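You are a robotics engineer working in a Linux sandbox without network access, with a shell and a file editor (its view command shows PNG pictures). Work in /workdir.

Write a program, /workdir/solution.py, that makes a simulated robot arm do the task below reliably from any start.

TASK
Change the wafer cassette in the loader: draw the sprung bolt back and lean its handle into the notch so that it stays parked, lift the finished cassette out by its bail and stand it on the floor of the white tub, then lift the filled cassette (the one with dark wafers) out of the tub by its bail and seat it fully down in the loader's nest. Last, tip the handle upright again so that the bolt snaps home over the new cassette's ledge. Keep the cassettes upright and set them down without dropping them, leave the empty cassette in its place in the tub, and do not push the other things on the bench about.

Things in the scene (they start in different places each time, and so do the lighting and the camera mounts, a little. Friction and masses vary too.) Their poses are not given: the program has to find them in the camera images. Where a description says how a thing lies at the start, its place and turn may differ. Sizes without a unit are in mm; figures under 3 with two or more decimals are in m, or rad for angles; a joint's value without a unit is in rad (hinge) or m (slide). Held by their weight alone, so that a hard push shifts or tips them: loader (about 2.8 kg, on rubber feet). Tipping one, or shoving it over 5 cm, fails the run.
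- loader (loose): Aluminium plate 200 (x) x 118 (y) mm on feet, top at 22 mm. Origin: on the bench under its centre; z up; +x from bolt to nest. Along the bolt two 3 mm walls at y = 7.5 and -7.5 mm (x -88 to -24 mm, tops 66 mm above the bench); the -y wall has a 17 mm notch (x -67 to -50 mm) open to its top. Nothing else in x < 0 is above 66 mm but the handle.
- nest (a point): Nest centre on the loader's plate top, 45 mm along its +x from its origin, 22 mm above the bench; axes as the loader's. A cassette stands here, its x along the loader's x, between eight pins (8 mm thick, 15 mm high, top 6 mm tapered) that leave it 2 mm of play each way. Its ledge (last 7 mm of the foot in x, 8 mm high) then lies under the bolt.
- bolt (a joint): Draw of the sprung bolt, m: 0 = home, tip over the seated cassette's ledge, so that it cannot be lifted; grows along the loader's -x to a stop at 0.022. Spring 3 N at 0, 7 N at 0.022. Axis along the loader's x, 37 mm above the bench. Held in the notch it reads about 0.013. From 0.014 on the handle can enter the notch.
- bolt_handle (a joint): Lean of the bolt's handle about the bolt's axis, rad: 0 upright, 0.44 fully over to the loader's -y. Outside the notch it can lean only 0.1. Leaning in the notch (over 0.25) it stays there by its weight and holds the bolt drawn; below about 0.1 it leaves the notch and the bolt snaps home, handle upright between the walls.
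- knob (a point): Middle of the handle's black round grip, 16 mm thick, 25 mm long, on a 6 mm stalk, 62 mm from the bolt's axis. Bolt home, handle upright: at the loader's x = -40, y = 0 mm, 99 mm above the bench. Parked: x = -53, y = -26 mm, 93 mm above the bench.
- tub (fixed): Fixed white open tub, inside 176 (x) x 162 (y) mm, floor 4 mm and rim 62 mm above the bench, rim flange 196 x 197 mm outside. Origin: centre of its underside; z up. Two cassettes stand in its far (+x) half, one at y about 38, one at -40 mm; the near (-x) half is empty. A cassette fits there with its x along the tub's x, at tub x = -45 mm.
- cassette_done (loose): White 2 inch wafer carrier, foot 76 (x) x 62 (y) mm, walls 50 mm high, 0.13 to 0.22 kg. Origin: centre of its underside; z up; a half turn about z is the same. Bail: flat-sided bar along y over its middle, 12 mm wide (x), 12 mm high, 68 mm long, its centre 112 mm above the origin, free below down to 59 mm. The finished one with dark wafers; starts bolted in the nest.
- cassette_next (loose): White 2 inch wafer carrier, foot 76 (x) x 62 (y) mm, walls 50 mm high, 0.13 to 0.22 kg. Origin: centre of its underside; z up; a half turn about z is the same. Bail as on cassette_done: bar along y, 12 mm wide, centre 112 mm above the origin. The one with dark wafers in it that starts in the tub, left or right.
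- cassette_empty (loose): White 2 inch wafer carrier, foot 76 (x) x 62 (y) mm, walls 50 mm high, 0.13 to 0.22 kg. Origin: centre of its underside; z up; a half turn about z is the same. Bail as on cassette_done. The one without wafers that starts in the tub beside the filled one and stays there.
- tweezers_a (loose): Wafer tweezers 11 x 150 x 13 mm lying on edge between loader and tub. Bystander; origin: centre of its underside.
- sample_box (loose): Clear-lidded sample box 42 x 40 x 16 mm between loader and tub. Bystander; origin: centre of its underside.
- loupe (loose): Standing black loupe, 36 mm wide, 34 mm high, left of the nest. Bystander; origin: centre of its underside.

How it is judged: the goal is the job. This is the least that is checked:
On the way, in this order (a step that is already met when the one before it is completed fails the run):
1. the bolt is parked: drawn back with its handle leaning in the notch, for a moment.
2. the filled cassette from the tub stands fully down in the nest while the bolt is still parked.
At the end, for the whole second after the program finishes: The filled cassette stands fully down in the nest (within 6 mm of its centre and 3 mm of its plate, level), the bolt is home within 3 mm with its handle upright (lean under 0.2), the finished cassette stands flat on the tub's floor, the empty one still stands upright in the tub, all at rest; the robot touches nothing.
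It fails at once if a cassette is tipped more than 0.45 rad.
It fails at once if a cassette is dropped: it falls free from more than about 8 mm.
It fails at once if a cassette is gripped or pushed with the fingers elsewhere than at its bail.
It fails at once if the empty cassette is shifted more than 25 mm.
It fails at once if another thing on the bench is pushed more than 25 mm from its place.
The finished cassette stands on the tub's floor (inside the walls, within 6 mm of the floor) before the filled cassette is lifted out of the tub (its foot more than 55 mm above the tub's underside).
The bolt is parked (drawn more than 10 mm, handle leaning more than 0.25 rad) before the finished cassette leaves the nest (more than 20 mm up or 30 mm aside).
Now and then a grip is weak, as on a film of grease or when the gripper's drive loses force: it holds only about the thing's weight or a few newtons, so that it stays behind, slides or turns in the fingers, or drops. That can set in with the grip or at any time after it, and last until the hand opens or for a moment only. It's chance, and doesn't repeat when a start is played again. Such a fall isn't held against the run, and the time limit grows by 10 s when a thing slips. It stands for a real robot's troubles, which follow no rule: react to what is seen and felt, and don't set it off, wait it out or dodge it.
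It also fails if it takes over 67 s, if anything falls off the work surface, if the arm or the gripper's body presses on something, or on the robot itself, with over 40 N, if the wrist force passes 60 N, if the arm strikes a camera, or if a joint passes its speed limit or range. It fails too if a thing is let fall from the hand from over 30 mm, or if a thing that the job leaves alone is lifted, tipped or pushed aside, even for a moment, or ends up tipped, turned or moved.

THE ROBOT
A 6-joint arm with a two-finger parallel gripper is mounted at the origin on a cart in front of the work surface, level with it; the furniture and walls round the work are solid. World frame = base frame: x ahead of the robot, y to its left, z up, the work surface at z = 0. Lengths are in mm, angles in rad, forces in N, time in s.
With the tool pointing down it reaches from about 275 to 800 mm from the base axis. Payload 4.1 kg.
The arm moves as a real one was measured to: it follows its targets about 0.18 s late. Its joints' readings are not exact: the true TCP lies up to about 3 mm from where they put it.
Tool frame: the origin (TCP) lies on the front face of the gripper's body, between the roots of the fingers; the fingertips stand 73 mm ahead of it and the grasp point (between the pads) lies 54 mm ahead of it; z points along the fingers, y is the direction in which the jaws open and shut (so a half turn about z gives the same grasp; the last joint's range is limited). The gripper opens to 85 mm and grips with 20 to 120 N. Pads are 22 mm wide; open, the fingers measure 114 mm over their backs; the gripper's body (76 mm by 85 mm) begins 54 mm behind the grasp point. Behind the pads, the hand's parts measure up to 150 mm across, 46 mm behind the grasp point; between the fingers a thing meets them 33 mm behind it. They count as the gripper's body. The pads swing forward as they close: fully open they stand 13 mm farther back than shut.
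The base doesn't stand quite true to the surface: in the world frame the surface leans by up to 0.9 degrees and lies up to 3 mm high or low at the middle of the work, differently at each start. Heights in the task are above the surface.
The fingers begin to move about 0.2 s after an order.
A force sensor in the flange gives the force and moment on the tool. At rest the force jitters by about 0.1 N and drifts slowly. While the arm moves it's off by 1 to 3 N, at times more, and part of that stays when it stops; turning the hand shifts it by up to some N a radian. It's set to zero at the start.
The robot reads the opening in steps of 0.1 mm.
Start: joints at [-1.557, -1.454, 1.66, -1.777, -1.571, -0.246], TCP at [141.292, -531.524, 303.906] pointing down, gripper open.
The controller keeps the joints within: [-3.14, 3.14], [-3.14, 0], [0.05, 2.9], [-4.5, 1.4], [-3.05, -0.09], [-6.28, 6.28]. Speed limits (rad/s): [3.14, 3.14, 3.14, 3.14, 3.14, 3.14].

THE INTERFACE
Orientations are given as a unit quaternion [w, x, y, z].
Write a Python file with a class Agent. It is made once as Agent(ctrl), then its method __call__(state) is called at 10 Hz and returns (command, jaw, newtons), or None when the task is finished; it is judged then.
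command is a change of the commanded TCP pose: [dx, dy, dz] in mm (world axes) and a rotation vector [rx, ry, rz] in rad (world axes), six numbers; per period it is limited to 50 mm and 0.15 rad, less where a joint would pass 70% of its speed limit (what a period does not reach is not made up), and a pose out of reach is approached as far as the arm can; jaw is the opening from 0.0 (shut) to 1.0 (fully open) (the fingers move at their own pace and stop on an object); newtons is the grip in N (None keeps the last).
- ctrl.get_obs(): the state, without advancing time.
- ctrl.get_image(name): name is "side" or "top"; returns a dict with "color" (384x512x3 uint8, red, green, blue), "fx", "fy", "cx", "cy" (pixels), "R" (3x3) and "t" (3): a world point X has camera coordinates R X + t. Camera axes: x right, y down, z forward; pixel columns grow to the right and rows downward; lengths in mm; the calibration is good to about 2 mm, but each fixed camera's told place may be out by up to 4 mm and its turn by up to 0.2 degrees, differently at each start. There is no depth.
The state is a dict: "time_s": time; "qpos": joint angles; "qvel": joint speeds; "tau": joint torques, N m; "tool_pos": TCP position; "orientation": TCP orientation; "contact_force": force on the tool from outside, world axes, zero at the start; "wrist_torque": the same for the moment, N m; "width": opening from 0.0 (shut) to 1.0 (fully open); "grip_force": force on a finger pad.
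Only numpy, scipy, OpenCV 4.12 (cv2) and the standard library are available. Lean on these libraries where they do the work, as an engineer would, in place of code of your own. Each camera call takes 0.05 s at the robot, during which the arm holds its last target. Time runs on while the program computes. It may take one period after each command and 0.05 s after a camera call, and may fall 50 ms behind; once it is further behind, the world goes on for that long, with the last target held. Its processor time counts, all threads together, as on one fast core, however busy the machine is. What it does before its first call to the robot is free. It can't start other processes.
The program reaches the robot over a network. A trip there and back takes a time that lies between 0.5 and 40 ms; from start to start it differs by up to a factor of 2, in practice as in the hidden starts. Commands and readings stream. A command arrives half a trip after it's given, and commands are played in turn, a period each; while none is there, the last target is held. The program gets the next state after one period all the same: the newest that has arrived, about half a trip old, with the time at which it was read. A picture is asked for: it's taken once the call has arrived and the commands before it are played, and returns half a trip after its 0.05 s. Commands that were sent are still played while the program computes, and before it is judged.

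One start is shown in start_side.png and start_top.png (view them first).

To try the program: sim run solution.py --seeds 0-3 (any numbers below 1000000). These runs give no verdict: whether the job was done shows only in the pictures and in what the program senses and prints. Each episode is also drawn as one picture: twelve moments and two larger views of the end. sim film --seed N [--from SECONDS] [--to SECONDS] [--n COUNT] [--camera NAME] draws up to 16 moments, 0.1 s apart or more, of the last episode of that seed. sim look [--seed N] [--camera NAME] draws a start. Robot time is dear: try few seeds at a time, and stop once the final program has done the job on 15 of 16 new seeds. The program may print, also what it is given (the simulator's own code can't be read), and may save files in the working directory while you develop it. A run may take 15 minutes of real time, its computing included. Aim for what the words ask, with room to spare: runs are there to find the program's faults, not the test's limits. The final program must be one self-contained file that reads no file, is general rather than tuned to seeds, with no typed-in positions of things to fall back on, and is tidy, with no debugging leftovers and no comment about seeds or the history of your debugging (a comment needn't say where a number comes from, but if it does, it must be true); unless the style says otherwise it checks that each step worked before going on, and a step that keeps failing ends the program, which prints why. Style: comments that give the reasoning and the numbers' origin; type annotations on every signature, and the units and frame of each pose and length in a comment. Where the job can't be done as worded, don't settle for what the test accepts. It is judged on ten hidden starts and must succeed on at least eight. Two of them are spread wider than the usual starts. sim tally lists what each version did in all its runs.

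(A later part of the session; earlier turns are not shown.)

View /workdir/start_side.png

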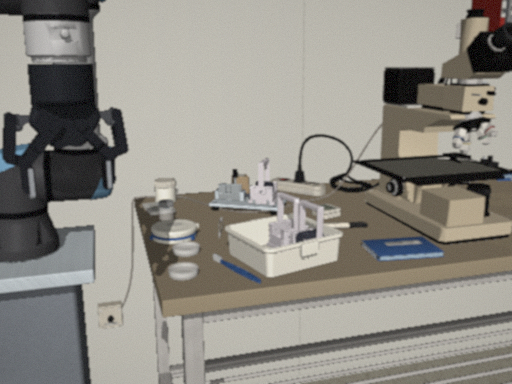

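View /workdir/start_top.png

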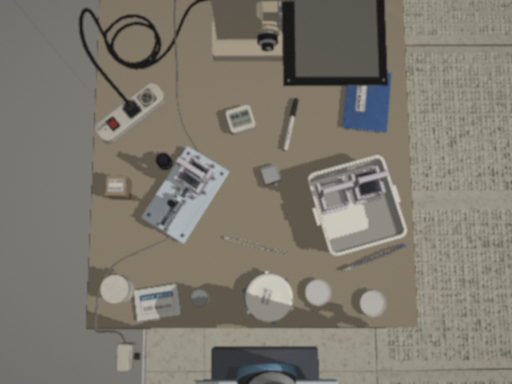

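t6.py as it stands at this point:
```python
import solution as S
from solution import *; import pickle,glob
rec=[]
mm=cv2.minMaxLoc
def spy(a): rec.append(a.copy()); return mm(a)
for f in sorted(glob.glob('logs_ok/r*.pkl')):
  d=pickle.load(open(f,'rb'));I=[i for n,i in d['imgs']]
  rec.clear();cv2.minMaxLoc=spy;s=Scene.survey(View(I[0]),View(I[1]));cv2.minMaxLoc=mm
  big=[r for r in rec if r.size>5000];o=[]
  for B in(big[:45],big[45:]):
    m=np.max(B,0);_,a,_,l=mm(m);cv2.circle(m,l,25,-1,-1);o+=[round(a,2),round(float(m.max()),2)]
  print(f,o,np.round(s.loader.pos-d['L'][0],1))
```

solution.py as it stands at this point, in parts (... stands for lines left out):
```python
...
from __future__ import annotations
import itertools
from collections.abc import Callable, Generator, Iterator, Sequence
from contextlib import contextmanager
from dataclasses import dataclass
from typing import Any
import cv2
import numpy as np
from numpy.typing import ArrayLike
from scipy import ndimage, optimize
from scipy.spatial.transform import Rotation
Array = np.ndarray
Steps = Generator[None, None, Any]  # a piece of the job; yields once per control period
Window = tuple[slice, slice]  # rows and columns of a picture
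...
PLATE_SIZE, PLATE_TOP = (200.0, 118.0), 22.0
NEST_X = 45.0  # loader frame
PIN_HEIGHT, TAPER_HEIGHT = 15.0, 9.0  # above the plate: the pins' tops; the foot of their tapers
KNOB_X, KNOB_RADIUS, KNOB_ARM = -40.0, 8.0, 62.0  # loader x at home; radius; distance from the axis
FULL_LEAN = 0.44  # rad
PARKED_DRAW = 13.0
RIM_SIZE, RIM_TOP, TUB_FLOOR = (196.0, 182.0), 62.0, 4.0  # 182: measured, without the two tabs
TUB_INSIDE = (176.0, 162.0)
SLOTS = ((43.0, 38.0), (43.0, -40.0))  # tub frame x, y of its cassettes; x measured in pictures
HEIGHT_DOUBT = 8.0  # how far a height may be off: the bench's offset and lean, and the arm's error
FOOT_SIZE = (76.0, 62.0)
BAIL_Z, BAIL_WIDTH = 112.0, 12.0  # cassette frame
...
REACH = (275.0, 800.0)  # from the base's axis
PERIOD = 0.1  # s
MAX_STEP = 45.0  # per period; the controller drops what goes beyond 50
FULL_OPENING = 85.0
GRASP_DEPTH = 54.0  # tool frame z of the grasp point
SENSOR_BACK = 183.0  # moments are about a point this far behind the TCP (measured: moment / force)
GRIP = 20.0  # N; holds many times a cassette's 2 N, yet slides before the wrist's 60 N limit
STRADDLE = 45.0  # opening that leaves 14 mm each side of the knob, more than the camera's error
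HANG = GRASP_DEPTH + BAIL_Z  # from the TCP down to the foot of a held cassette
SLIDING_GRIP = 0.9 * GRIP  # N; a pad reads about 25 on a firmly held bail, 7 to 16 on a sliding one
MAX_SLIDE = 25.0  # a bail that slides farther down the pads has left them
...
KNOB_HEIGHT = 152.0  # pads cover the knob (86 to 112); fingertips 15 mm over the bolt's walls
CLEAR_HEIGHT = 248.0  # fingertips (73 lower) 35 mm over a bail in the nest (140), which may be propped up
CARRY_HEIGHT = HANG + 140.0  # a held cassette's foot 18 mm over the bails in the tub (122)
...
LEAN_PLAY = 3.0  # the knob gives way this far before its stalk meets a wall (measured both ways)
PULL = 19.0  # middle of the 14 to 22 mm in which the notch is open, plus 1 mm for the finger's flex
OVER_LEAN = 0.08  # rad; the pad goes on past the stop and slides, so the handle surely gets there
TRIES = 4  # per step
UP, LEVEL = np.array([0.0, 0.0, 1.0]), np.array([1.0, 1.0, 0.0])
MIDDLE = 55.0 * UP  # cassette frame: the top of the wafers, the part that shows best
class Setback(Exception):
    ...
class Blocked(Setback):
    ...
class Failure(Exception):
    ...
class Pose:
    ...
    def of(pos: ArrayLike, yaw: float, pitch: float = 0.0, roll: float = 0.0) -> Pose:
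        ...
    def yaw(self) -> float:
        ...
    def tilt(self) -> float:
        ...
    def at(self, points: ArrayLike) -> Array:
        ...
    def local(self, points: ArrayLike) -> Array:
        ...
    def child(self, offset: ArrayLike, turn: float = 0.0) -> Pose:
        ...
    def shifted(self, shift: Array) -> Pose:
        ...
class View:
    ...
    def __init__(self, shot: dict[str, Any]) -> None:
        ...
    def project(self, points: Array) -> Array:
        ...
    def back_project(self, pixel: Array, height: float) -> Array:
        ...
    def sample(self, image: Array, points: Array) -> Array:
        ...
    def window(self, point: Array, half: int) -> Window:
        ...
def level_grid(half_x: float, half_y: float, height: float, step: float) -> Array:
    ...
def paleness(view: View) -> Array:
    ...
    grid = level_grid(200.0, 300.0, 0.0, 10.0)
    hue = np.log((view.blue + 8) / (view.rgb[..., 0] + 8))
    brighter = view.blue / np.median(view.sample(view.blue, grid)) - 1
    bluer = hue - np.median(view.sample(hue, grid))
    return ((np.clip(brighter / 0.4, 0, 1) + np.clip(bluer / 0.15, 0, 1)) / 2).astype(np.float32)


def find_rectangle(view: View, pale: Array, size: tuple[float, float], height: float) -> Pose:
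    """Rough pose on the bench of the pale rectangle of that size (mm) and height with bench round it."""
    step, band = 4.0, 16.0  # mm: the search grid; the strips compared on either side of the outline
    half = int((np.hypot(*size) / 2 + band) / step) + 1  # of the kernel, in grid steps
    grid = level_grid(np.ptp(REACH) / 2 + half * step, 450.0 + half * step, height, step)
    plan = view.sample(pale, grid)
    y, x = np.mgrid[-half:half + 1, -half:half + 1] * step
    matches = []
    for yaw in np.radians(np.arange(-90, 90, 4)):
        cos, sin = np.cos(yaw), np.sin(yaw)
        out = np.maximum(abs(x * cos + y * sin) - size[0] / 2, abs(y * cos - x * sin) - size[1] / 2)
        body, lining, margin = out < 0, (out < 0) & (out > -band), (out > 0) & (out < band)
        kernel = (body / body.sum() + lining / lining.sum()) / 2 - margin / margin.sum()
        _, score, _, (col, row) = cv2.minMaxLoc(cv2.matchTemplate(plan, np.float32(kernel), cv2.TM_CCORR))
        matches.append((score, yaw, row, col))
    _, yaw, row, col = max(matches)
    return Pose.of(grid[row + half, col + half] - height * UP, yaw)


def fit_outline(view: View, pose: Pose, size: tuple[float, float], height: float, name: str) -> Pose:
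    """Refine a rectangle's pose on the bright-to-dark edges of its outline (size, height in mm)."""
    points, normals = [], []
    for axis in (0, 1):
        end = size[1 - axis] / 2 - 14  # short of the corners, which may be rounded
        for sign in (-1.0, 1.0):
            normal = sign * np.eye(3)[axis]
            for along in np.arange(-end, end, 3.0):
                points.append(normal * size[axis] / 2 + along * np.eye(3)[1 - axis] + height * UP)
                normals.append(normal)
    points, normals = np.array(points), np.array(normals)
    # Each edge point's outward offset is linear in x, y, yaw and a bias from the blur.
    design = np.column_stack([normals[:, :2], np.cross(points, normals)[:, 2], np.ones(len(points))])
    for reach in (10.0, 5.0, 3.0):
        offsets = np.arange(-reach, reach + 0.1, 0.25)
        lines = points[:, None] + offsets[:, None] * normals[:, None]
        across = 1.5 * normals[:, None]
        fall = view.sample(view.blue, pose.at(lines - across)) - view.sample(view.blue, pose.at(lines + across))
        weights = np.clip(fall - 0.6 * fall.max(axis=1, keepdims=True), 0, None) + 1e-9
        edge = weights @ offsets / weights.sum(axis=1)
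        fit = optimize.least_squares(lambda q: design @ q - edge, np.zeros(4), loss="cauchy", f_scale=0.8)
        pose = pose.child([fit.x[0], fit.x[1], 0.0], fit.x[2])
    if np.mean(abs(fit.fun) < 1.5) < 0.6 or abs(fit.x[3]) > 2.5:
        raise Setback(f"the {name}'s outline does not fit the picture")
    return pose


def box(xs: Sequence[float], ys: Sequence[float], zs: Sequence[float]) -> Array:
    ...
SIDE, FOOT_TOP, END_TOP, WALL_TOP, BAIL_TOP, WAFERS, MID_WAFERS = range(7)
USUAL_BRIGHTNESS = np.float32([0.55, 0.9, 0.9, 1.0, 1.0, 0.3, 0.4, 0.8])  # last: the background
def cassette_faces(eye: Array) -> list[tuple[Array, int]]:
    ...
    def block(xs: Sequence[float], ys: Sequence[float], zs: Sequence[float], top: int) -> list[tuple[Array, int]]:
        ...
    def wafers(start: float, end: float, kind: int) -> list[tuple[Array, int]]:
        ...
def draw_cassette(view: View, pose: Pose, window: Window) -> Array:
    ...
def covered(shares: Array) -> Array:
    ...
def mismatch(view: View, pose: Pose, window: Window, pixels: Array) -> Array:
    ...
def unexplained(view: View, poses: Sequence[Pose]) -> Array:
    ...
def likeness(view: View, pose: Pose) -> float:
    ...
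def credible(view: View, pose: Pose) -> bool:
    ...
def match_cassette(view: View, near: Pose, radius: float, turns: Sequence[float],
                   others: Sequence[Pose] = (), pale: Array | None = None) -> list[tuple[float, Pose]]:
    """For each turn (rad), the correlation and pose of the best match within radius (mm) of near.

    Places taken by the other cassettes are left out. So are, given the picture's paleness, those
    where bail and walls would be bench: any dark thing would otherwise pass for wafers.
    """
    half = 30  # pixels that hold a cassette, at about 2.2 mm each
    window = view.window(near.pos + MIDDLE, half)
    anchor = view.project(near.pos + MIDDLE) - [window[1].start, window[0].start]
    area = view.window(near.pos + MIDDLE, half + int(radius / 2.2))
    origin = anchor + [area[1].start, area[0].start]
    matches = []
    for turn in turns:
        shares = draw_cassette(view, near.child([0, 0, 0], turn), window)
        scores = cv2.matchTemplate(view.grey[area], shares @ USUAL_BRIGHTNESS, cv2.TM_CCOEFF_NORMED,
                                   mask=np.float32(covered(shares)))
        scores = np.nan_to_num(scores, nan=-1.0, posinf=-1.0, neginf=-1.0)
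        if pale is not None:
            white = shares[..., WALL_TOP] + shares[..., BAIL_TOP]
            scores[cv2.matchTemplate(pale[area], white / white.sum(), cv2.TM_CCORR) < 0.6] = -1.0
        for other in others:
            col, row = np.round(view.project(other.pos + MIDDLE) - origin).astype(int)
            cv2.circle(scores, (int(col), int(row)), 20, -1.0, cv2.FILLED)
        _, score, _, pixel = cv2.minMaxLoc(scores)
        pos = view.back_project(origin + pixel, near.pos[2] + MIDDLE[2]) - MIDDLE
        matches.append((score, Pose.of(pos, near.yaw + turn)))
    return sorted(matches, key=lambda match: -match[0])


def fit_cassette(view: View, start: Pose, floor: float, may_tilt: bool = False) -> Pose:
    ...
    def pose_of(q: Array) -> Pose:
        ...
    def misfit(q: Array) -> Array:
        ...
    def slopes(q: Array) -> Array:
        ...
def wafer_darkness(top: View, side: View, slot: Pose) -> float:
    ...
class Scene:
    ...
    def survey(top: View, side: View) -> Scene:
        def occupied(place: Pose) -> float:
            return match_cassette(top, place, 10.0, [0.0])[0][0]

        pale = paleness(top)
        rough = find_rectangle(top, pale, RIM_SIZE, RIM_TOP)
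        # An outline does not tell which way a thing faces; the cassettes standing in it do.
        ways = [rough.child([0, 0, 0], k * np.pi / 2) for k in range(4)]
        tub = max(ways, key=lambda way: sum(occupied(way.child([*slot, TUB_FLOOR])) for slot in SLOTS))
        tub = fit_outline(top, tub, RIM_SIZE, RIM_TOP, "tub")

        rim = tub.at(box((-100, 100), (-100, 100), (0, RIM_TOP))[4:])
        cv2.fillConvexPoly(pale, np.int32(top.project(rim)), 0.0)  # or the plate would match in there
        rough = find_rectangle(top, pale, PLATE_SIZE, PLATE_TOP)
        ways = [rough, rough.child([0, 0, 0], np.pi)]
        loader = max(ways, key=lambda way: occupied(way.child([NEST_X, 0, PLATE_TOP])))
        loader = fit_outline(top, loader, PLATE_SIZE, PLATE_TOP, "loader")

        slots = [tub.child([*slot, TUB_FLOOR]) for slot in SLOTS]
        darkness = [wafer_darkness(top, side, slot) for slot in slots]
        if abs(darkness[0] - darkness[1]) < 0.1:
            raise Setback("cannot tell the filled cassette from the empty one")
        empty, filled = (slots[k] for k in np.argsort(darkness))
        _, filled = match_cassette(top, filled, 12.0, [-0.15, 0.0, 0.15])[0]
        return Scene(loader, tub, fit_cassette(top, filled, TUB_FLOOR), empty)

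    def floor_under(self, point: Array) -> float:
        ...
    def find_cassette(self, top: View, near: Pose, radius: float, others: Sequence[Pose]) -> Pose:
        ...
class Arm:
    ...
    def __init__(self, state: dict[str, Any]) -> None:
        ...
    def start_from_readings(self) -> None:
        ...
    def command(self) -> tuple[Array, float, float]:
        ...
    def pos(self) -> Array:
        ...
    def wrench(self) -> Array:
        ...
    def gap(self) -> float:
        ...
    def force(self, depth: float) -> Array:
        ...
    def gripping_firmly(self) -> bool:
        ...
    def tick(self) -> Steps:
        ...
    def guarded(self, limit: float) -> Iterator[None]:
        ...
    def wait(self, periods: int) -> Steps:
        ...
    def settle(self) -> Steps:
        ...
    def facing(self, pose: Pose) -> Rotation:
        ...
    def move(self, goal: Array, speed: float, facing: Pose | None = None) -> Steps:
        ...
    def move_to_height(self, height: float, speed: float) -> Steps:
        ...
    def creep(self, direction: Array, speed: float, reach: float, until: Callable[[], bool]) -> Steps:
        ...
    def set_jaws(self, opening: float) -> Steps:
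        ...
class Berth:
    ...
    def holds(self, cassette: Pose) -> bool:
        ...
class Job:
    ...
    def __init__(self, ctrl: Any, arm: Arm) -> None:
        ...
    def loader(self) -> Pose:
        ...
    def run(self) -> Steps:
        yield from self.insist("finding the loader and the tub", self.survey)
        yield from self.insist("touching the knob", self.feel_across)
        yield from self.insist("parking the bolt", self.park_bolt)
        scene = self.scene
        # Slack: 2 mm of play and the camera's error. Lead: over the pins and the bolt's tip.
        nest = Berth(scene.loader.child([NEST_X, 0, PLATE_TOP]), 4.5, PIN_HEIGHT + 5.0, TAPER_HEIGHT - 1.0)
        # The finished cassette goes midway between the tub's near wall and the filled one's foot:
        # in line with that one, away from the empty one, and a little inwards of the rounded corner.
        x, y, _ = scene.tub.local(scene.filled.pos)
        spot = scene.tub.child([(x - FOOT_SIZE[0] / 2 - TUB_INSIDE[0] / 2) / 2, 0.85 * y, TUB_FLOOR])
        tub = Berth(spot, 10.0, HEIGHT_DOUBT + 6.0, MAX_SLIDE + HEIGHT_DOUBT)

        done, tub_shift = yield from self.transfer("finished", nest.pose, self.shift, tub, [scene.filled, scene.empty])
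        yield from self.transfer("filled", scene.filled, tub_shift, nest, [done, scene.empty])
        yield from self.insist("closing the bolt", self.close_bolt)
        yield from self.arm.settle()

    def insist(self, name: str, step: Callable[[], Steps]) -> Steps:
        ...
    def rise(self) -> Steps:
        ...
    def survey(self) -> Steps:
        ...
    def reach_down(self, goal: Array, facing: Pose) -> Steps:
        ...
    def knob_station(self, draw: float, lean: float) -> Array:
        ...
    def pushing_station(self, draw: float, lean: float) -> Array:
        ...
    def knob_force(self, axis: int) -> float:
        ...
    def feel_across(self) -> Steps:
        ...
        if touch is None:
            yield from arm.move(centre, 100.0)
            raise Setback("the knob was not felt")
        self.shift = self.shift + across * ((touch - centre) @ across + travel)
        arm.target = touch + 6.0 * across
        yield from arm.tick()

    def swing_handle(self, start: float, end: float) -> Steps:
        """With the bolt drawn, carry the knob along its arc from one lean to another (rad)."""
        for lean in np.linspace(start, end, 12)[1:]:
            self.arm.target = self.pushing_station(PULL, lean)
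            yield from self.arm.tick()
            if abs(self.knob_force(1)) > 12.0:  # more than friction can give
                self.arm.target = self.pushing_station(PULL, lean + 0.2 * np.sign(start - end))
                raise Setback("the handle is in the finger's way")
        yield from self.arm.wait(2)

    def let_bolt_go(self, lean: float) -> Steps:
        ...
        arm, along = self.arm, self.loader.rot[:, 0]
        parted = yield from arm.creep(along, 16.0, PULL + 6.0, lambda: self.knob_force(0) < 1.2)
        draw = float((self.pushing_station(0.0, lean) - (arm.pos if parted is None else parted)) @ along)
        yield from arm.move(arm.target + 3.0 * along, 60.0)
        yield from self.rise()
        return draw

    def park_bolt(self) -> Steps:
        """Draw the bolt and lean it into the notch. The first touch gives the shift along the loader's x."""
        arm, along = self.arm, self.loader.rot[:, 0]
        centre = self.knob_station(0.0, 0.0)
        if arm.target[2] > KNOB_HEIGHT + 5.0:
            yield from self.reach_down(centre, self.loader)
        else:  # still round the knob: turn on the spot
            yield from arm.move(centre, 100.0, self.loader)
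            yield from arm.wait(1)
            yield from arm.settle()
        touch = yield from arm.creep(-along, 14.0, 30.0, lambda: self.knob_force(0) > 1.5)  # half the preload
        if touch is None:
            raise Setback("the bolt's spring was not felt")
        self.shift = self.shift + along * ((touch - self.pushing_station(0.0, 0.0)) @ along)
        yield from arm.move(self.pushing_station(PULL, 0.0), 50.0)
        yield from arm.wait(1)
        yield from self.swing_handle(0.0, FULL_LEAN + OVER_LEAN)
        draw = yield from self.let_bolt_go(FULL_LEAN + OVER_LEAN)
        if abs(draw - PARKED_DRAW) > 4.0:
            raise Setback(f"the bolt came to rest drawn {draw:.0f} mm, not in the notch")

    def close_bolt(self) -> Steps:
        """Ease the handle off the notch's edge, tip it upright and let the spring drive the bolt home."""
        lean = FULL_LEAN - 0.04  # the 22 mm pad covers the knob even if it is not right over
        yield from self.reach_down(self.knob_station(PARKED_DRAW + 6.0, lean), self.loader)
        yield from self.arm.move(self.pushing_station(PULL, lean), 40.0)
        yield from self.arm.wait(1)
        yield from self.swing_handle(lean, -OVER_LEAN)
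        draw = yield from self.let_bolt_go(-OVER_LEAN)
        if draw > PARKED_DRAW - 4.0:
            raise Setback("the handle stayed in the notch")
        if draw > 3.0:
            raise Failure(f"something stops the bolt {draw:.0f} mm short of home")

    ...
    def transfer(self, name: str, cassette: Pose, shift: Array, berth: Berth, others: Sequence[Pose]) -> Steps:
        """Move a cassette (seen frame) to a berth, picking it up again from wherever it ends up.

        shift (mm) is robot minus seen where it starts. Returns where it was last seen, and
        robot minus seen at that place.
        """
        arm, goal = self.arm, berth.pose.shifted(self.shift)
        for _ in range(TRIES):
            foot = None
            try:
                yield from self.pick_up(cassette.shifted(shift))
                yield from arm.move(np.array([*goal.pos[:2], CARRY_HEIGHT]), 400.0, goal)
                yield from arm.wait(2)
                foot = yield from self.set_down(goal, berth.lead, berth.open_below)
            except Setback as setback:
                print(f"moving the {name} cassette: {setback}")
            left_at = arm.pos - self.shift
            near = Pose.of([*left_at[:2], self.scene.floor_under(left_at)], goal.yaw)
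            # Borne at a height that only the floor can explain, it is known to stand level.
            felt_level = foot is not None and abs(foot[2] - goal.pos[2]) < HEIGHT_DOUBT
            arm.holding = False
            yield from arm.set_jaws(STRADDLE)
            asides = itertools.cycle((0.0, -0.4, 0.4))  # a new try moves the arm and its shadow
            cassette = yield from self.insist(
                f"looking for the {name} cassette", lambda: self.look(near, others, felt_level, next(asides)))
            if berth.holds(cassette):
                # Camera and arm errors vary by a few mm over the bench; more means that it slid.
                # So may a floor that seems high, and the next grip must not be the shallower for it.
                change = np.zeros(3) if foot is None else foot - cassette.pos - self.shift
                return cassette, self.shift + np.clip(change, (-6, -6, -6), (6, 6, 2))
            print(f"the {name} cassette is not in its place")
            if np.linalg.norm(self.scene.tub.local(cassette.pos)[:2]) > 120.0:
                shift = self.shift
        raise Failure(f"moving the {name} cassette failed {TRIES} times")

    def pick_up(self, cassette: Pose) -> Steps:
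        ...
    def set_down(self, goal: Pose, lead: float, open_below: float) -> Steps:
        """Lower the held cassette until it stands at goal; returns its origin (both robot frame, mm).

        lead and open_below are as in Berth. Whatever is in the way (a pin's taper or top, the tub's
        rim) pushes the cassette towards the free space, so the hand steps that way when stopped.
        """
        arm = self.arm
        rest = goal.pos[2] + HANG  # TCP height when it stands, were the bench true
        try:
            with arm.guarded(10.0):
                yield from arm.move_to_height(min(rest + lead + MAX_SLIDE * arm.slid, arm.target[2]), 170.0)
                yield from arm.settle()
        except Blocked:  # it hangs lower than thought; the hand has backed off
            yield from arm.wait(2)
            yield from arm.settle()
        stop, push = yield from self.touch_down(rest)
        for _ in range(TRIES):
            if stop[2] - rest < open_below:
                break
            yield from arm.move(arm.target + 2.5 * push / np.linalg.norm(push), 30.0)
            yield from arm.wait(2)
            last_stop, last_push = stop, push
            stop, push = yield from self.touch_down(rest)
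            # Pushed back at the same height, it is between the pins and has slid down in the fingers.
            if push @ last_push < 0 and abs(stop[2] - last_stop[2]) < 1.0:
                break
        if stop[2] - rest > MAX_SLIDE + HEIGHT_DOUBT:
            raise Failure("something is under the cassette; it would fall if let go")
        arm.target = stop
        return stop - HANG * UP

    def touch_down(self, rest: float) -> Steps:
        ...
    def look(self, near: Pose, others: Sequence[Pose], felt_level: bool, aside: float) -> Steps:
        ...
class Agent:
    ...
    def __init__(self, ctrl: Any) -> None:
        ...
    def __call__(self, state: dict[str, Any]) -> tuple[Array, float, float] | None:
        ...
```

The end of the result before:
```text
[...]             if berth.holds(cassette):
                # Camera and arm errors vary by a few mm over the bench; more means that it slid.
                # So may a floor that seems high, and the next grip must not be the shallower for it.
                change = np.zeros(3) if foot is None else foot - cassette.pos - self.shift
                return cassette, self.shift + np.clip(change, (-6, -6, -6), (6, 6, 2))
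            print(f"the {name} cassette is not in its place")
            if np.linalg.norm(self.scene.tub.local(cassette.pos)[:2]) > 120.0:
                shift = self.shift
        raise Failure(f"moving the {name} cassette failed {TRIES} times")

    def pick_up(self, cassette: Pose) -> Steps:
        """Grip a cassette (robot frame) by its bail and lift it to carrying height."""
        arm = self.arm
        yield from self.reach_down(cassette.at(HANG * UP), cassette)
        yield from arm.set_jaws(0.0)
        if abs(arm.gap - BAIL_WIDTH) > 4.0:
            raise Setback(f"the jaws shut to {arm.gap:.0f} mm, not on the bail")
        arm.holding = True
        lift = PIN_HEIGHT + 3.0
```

```bash
cd /workdir; python3 - <<'E'
s=open('solution.py').read()
def rep(x,y,n=1):
    global s
    assert s.count(x)==n,(x,s.count(x))
    s=s.replace(x,y)
def between(a,b,new):
    global s
    i=s.index(a);j=s.index(b,i);s=s[:i]+new+s[j:]
between("def find_rectangle(","    step, band",'''def find_rectangles(view: View, pale: Array, size: tuple[float, float], height: float) -> Iterator[Pose]:
    """Rough poses of the three best pale rectangles of that size and height (mm) with bench round them."""
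''')
between("    matches = []\n    for yaw in","        cos, sin",'''    yaws, scores = np.radians(np.arange(-90, 90, 4)), []
    for yaw in yaws:
''')
between("        _, score, _, (col, row) = cv2.minMaxLoc(cv2.matchTemplate(plan","\n\ndef fit_outline",'''        scores.append(cv2.matchTemplate(plan, np.float32(kernel), cv2.TM_CCORR))
    best, which = np.max(scores, axis=0), np.argmax(scores, axis=0)
    for _ in range(3):
        col, row = cv2.minMaxLoc(best)[3]
        yield Pose.of(grid[row + half, col + half] - height * UP, yaws[which[row, col]])
        cv2.circle(best, (col, row), half // 2, -1.0, cv2.FILLED)
''')
rep('''height: float, name: str) -> Pose:
    """Refine a rectangle's pose on the bright-to-dark edges of its outline (size, height in mm)."""''','''height: float) -> Pose | None:
    """Refine a rectangle's pose on the bright-to-dark edges of its outline (size, height in mm).

    Returns None if no such outline is there.
    """''')
between("    if np.mean(abs(fit.fun) < 1.5)","\n\ndef box(",'''    return pose if np.mean(abs(fit.fun) < 1.5) > 0.7 and abs(fit.x[3]) < 2.5 else None
''')
between("        def occupied(place","        slots = [tub.child",'''        def locate(name: str, size: tuple[float, float], height: float, sides: int, seats: Sequence[ArrayLike]) -> Pose:
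            """An outline looks alike from several sides; cassettes at the seats (mm, own frame) tell which."""
            def occupied(way: Pose) -> float:
                return sum(match_cassette(top, way.child(seat), 10.0, [0.0])[0][0] for seat in seats)

            for rough in find_rectangles(top, pale, size, height):
                ways = [rough.child([0, 0, 0], 2 * np.pi * k / sides) for k in range(sides)]
                if (pose := fit_outline(top, max(ways, key=occupied), size, height)) is not None:
                    return pose
            raise Setback(f"the {name} is not to be seen")

        pale = paleness(top)
        tub = locate("tub", RIM_SIZE, RIM_TOP, 4, [(*slot, TUB_FLOOR) for slot in SLOTS])
        rim = tub.at(box((-100, 100), (-100, 100), (0, RIM_TOP))[4:])
        cv2.fillConvexPoly(pale, np.int32(top.project(rim)), 0.0)  # or the plate would match in there
        loader = locate("loader", PLATE_SIZE, PLATE_TOP, 2, [(NEST_X, 0.0, PLATE_TOP)])

''')
rep('''        yield from self.insist("touching the knob", self.feel_across)
''','''        yield from self.insist("touching the knob from the side", self.feel_across)
        yield from self.insist("touching the knob from the front", self.feel_along)
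''')
between("    def park_bolt(","    def close_bolt(",'''    def park_bolt(self) -> Steps:
        """Draw the bolt and lean its handle into the notch; check that it stays drawn when let go."""
        if self.arm.target[2] >= CLEAR_HEIGHT:  # a new try
            yield from self.reach_down(self.knob_station(0.0, 0.0), self.loader)
        yield from self.arm.move(self.pushing_station(PULL, 0.0), 50.0)
        yield from self.arm.wait(1)
        yield from self.swing_handle(0.0, FULL_LEAN + OVER_LEAN)
        draw = yield from self.let_bolt_go(FULL_LEAN + OVER_LEAN)
        if abs(draw - PARKED_DRAW) > 4.0:
            raise Setback("the handle did not stay in the notch")

''')
rep('''    def swing_handle(''','''    def feel_along(self) -> Steps:
        """Measure the shift along the loader's x by pushing the knob until its spring is felt."""
        arm, along = self.arm, self.loader.rot[:, 0]
        centre = self.knob_station(0.0, 0.0)
        if arm.target[2] >= CLEAR_HEIGHT:  # a new try
            yield from self.reach_down(centre, self.loader)
        else:  # the jaws are still round the knob: turn on the spot
            yield from arm.move(centre, 100.0, self.loader)
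            yield from arm.wait(1)
            yield from arm.settle()
        touch = yield from arm.creep(-along, 14.0, 30.0, lambda: self.knob_force(0) > 1.5)  # half the preload
        if touch is None:
            raise Setback("the bolt's spring was not felt")
        self.shift = self.shift + along * ((touch - self.pushing_station(0.0, 0.0)) @ along)

    def swing_handle(''')
s=s.replace("arm.target[2] >= CLEAR_HEIGHT:","arm.target[2] > KNOB_HEIGHT + 20.0:").replace("# a new try\n","# lifted clear for a new try\n")
open('solution.py','w').write(s)
E
cat > t6.py <<'E'
import solution as S
from solution import *; import pickle,glob,itertools
orig=S.find_rectangles
for f in sorted(glob.glob('logs_ok/r*.pkl')):
  d=pickle.load(open(f,'rb'));I=[i for n,i in d['imgs']]
  S.find_rectangles=orig;s=Scene.survey(View(I[0]),View(I[1]))
  S.find_rectangles=lambda *a:list(orig(*a))[::-1];s2=Scene.survey(View(I[0]),View(I[1]))
  L=d['log'];F=lambda l,h:np.r_[-(l['wrist_torque'][1]-l['zero'][4])/h,(l['wrist_torque'][0]-l['zero'][3])/h,l['contact_force'][2]-l['zero'][2]]
  R=d['L'][1]
  td=[F(l,.35)[2] for l,n in zip(L,L[3:]) if all(x['tag'].endswith(('set_down','touch_down')) for x in(l,n))]
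  fa=[F(l,.243)@R[:,1] for l,n in zip(L,L[2:]) if all(x['tag']=='feel_across/creep' for x in(l,n))]
  sw=[F(l,.243)@R[:,1] for l in L if l['tag'].startswith('park_bolt/swing')]
  print(f[8:],np.round(s.loader.pos-d['L'][0],1),np.round(s2.tub.pos-s.tub.pos,1),np.round(s2.loader.pos-s.loader.pos,1),'Fz free %.1f  Fy free %.2f  drive %.1f stop %.1f'%(np.percentile(td,95),max(fa),sw[7],sw[-1]))
E
python3 t6.py; sim run dev.py --seeds 16-23 | grep -v -e drawn
```

```text
seed 16: ran (43.0 s, 0.16 s of it while the program computed)
  peaks (forces smoothed over 0.04 s; joint_speed as a share of its limit): {'wrist_N': 9.35, 'joint_speed': 0.42}
  printed:
     13.4 let_bolt_go 12.7
     13.4 park_bolt ('shift', array([-1.7,  0.5,  0. ]), 'yaws', -0.21, 0.21)
     21.5 set_down [ 0.1 -0.1  2.6]
     23.6 look (array([-42.6, -37.4,   4. ]), 0.2, 0.0)
     23.6 transfer ('shift diff', array([1.8, 2.8, 2. ]))
     33.0 set_down [ 0.   0.1 -0.4]
     35.1 look (array([43.9,  0.5, 22. ]), -0.3, 0.0)
     35.1 transfer ('shift diff', array([ 1. , -0.7, -0.4]))
     41.3 let_bolt_go -0.0
    the cassette is changed
    log 491_162 dips []
seed 17: ran (43.29 s, 0.28 s of it while the program computed)
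  peaks (forces smoothed over 0.04 s; joint_speed as a share of its limit): {'wrist_N': 15.5, 'joint_speed': 0.42}
  printed:
     13.9 let_bolt_go 12.7
     13.9 park_bolt ('shift', array([ 0. , -5.6,  0. ]), 'yaws', -0.15, -0.21)
     22.1 set_down [ 0.  -0.   0.2]
     24.2 look (array([-42.9, -37.7,   4. ]), -1.0, 0.0)
     24.2 transfer ('shift diff', array([1.7, 3.3, 0.2]))
     33.4 set_down [0.2 0.1 3.7]
     35.5 look (array([44.9, -1.5, 22. ]), -0.4, 0.0)
     35.5 transfer ('shift diff', array([0.5, 1.5, 2. ]))
     41.7 let_bolt_go -0.1
    the cassette is changed
    log 503_157 dips []
seed 18: ran (45.12 s, 0.17 s of it while the program computed)
  peaks (forces smoothed over 0.04 s; joint_speed as a share of its limit): {'wrist_N': 14.59, 'joint_speed': 0.44}
  printed:
     14.9 let_bolt_go 12.6
     14.9 park_bolt ('shift', array([-6.6, -6.9,  0. ]), 'yaws', -0.58, 0.05)
     23.4 set_down [ 0.1 -0.1 -1.4]
     25.5 look (array([-43.1,  33.6,   4. ]), 0.1, 0.0)
     25.5 transfer ('shift diff', array([ 3.4,  0.4, -1.4]))
     35.1 set_down [ 0.1  0.1 -1.5]
     37.2 look (array([43.7, -0.3, 22. ]), -0.4, 0.0)
     37.2 transfer ('shift diff', array([ 1.3, -0.4, -1.5]))
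     43.4 let_bolt_go -0.1
    the cassette is changed
    log 551_183 dips []
seed 19: ran (45.3 s, 0.18 s of it while the program computed)
  peaks (forces smoothed over 0.04 s; joint_speed as a share of its limit): {'wrist_N': 10.07, 'joint_speed': 0.45}
  printed:
     14.9 let_bolt_go 12.6
     14.9 park_bolt ('shift', array([-6.3, -8.1,  0. ]), 'yaws', -0.61, 0.02)
     23.7 set_down [-0.1  0.  -3.4]
     25.8 look (array([-44.9,  32.3,   4. ]), -0.3, 0.0)
     25.8 transfer ('shift diff', array([ 3.3,  0.8, -3.4]))
     35.4 set_down [ 0.1  0.1 -0.9]
     37.5 look (array([44.8, -0.4, 22. ]), -0.3, 0.0)
     37.5 transfer ('shift diff', array([ 0.5,  0.2, -0.9]))
     43.7 let_bolt_go -0.1
    the cassette is changed
    log 535_200 dips []
seed 20: ran (42.84 s, 0.21 s of it while the program computed)
  peaks (forces smoothed over 0.04 s; joint_speed as a share of its limit): {'wrist_N': 9.95, 'joint_speed': 0.44}
  printed:
     13.1 let_bolt_go 12.7
     13.1 park_bolt ('shift', array([-1.9,  2.5,  0. ]), 'yaws', 0.03, 0.29)
     21.1 set_down [ 0.  -0.   3.3]
     23.2 look (array([-43. , -37.6,   4. ]), -0.4, 0.0)
     23.2 transfer ('shift diff', array([1.9, 2.5, 2. ]))
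     33.0 set_down [-0.   0.  -1.9]
     35.1 look (array([43.1,  0.7, 22. ]), -0.3, 0.0)
     35.1 transfer ('shift diff', array([ 1.9, -0.6, -1.9]))
     41.1 let_bolt_go -0.1
    the cassette is changed
    log 521_155 dips []
seed 21: ran (43.74 s, 0.23 s of it while the program computed)
  peaks (forces smoothed over 0.04 s; joint_speed as a share of its limit): {'wrist_N': 10.54, 'joint_speed': 0.42}
  printed:
     14.7 let_bolt_go 12.7
     14.7 park_bolt ('shift', array([-5.5, -7.5,  0. ]), 'yaws', -0.26, -0.24)
     22.5 set_down [ 0.3 -0.1  2. ]
     24.6 look (array([-40.8,  30.6,   4. ]), 0.1, 0.0)
     24.6 transfer ('shift diff', array([-0.8,  1.5,  2. ]))
     33.9 set_down [0.3 0.1 0.6]
     36.0 look (array([46. ,  1.7, 22. ]), 0.1, 0.0)
     36.0 transfer ('shift diff', array([-1.1, -1.4,  0.6]))
     42.1 let_bolt_go -0.1
    the cassette is changed
    log 508_167 dips []
seed 22: ran (43.87 s, 0.23 s of it while the program computed)
  peaks (forces smoothed over 0.04 s; joint_speed as a share of its limit): {'wrist_N': 8.84, 'joint_speed': 0.5}
  printed:
     13.6 let_bolt_go 12.7
     13.6 park_bolt ('shift', array([ 0.1, -0.8,  0. ]), 'yaws', 0.64, -0.01)
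     21.9 set_down [0.1 0.  2.5]
     24.0 look (array([-40.1, -35.4,   4. ]), -0.8, 0.0)
     24.0 transfer ('shift diff', array([-0.8,  1.5,  2. ]))
     33.9 set_down [ 0.1 -0.1 -0.2]
     36.0 look (array([45.1, -0.3, 22. ]), -0.5, 0.0)
     36.0 transfer ('shift diff', array([-0.1,  0.2, -0.2]))
     42.2 let_bolt_go 0.0
    the cassette is changed
    log 574_161 dips []
seed 23: ran (44.38 s, 0.26 s of it while the program computed)
  peaks (forces smoothed over 0.04 s; joint_speed as a share of its limit): {'wrist_N': 9.33, 'joint_speed': 0.43}
  printed:
     14.3 let_bolt_go 12.7
     14.3 park_bolt ('shift', array([-5.7, -0.2,  0. ]), 'yaws', -0.55, 0.03)
     22.4 set_down [-0.  -0.   3.1]
     24.5 look (array([-43.7, -35.4,   4. ]), 0.7, 0.0)
     24.5 transfer ('shift diff', array([2.6, 3.2, 2. ]))
     34.5 set_down [ 0.   0.1 -1.8]
     36.6 look (array([43.8, -0.3, 22. ]), -1.1, 0.0)
     36.6 transfer ('shift diff', array([ 1.2, -0.4, -1.8]))
     42.8 let_bolt_go -0.1
    the cassette is changed
    log 552_178 dips []
8 run
Traceback (most recent call last):
  File "/workdir/t6.py", line 7, in <module>
    S.find_rectangles=lambda *a:list(orig(*a))[::-1];s2=Scene.survey(View(I[0]),View(I[1]))
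                                                        ~~~~~~~~~~~~^^^^^^^^^^^^^^^^^^^^^^^
  File "/workdir/solution.py", line 408, in survey
    loader = locate("loader", PLATE_SIZE, PLATE_TOP, 2, [(NEST_X, 0.0, PLATE_TOP)])
  File "/workdir/solution.py", line 402, in locate
    raise Setback(f"the {name} is not to be seen")
solution.Setback: the loader is not to be seen
```

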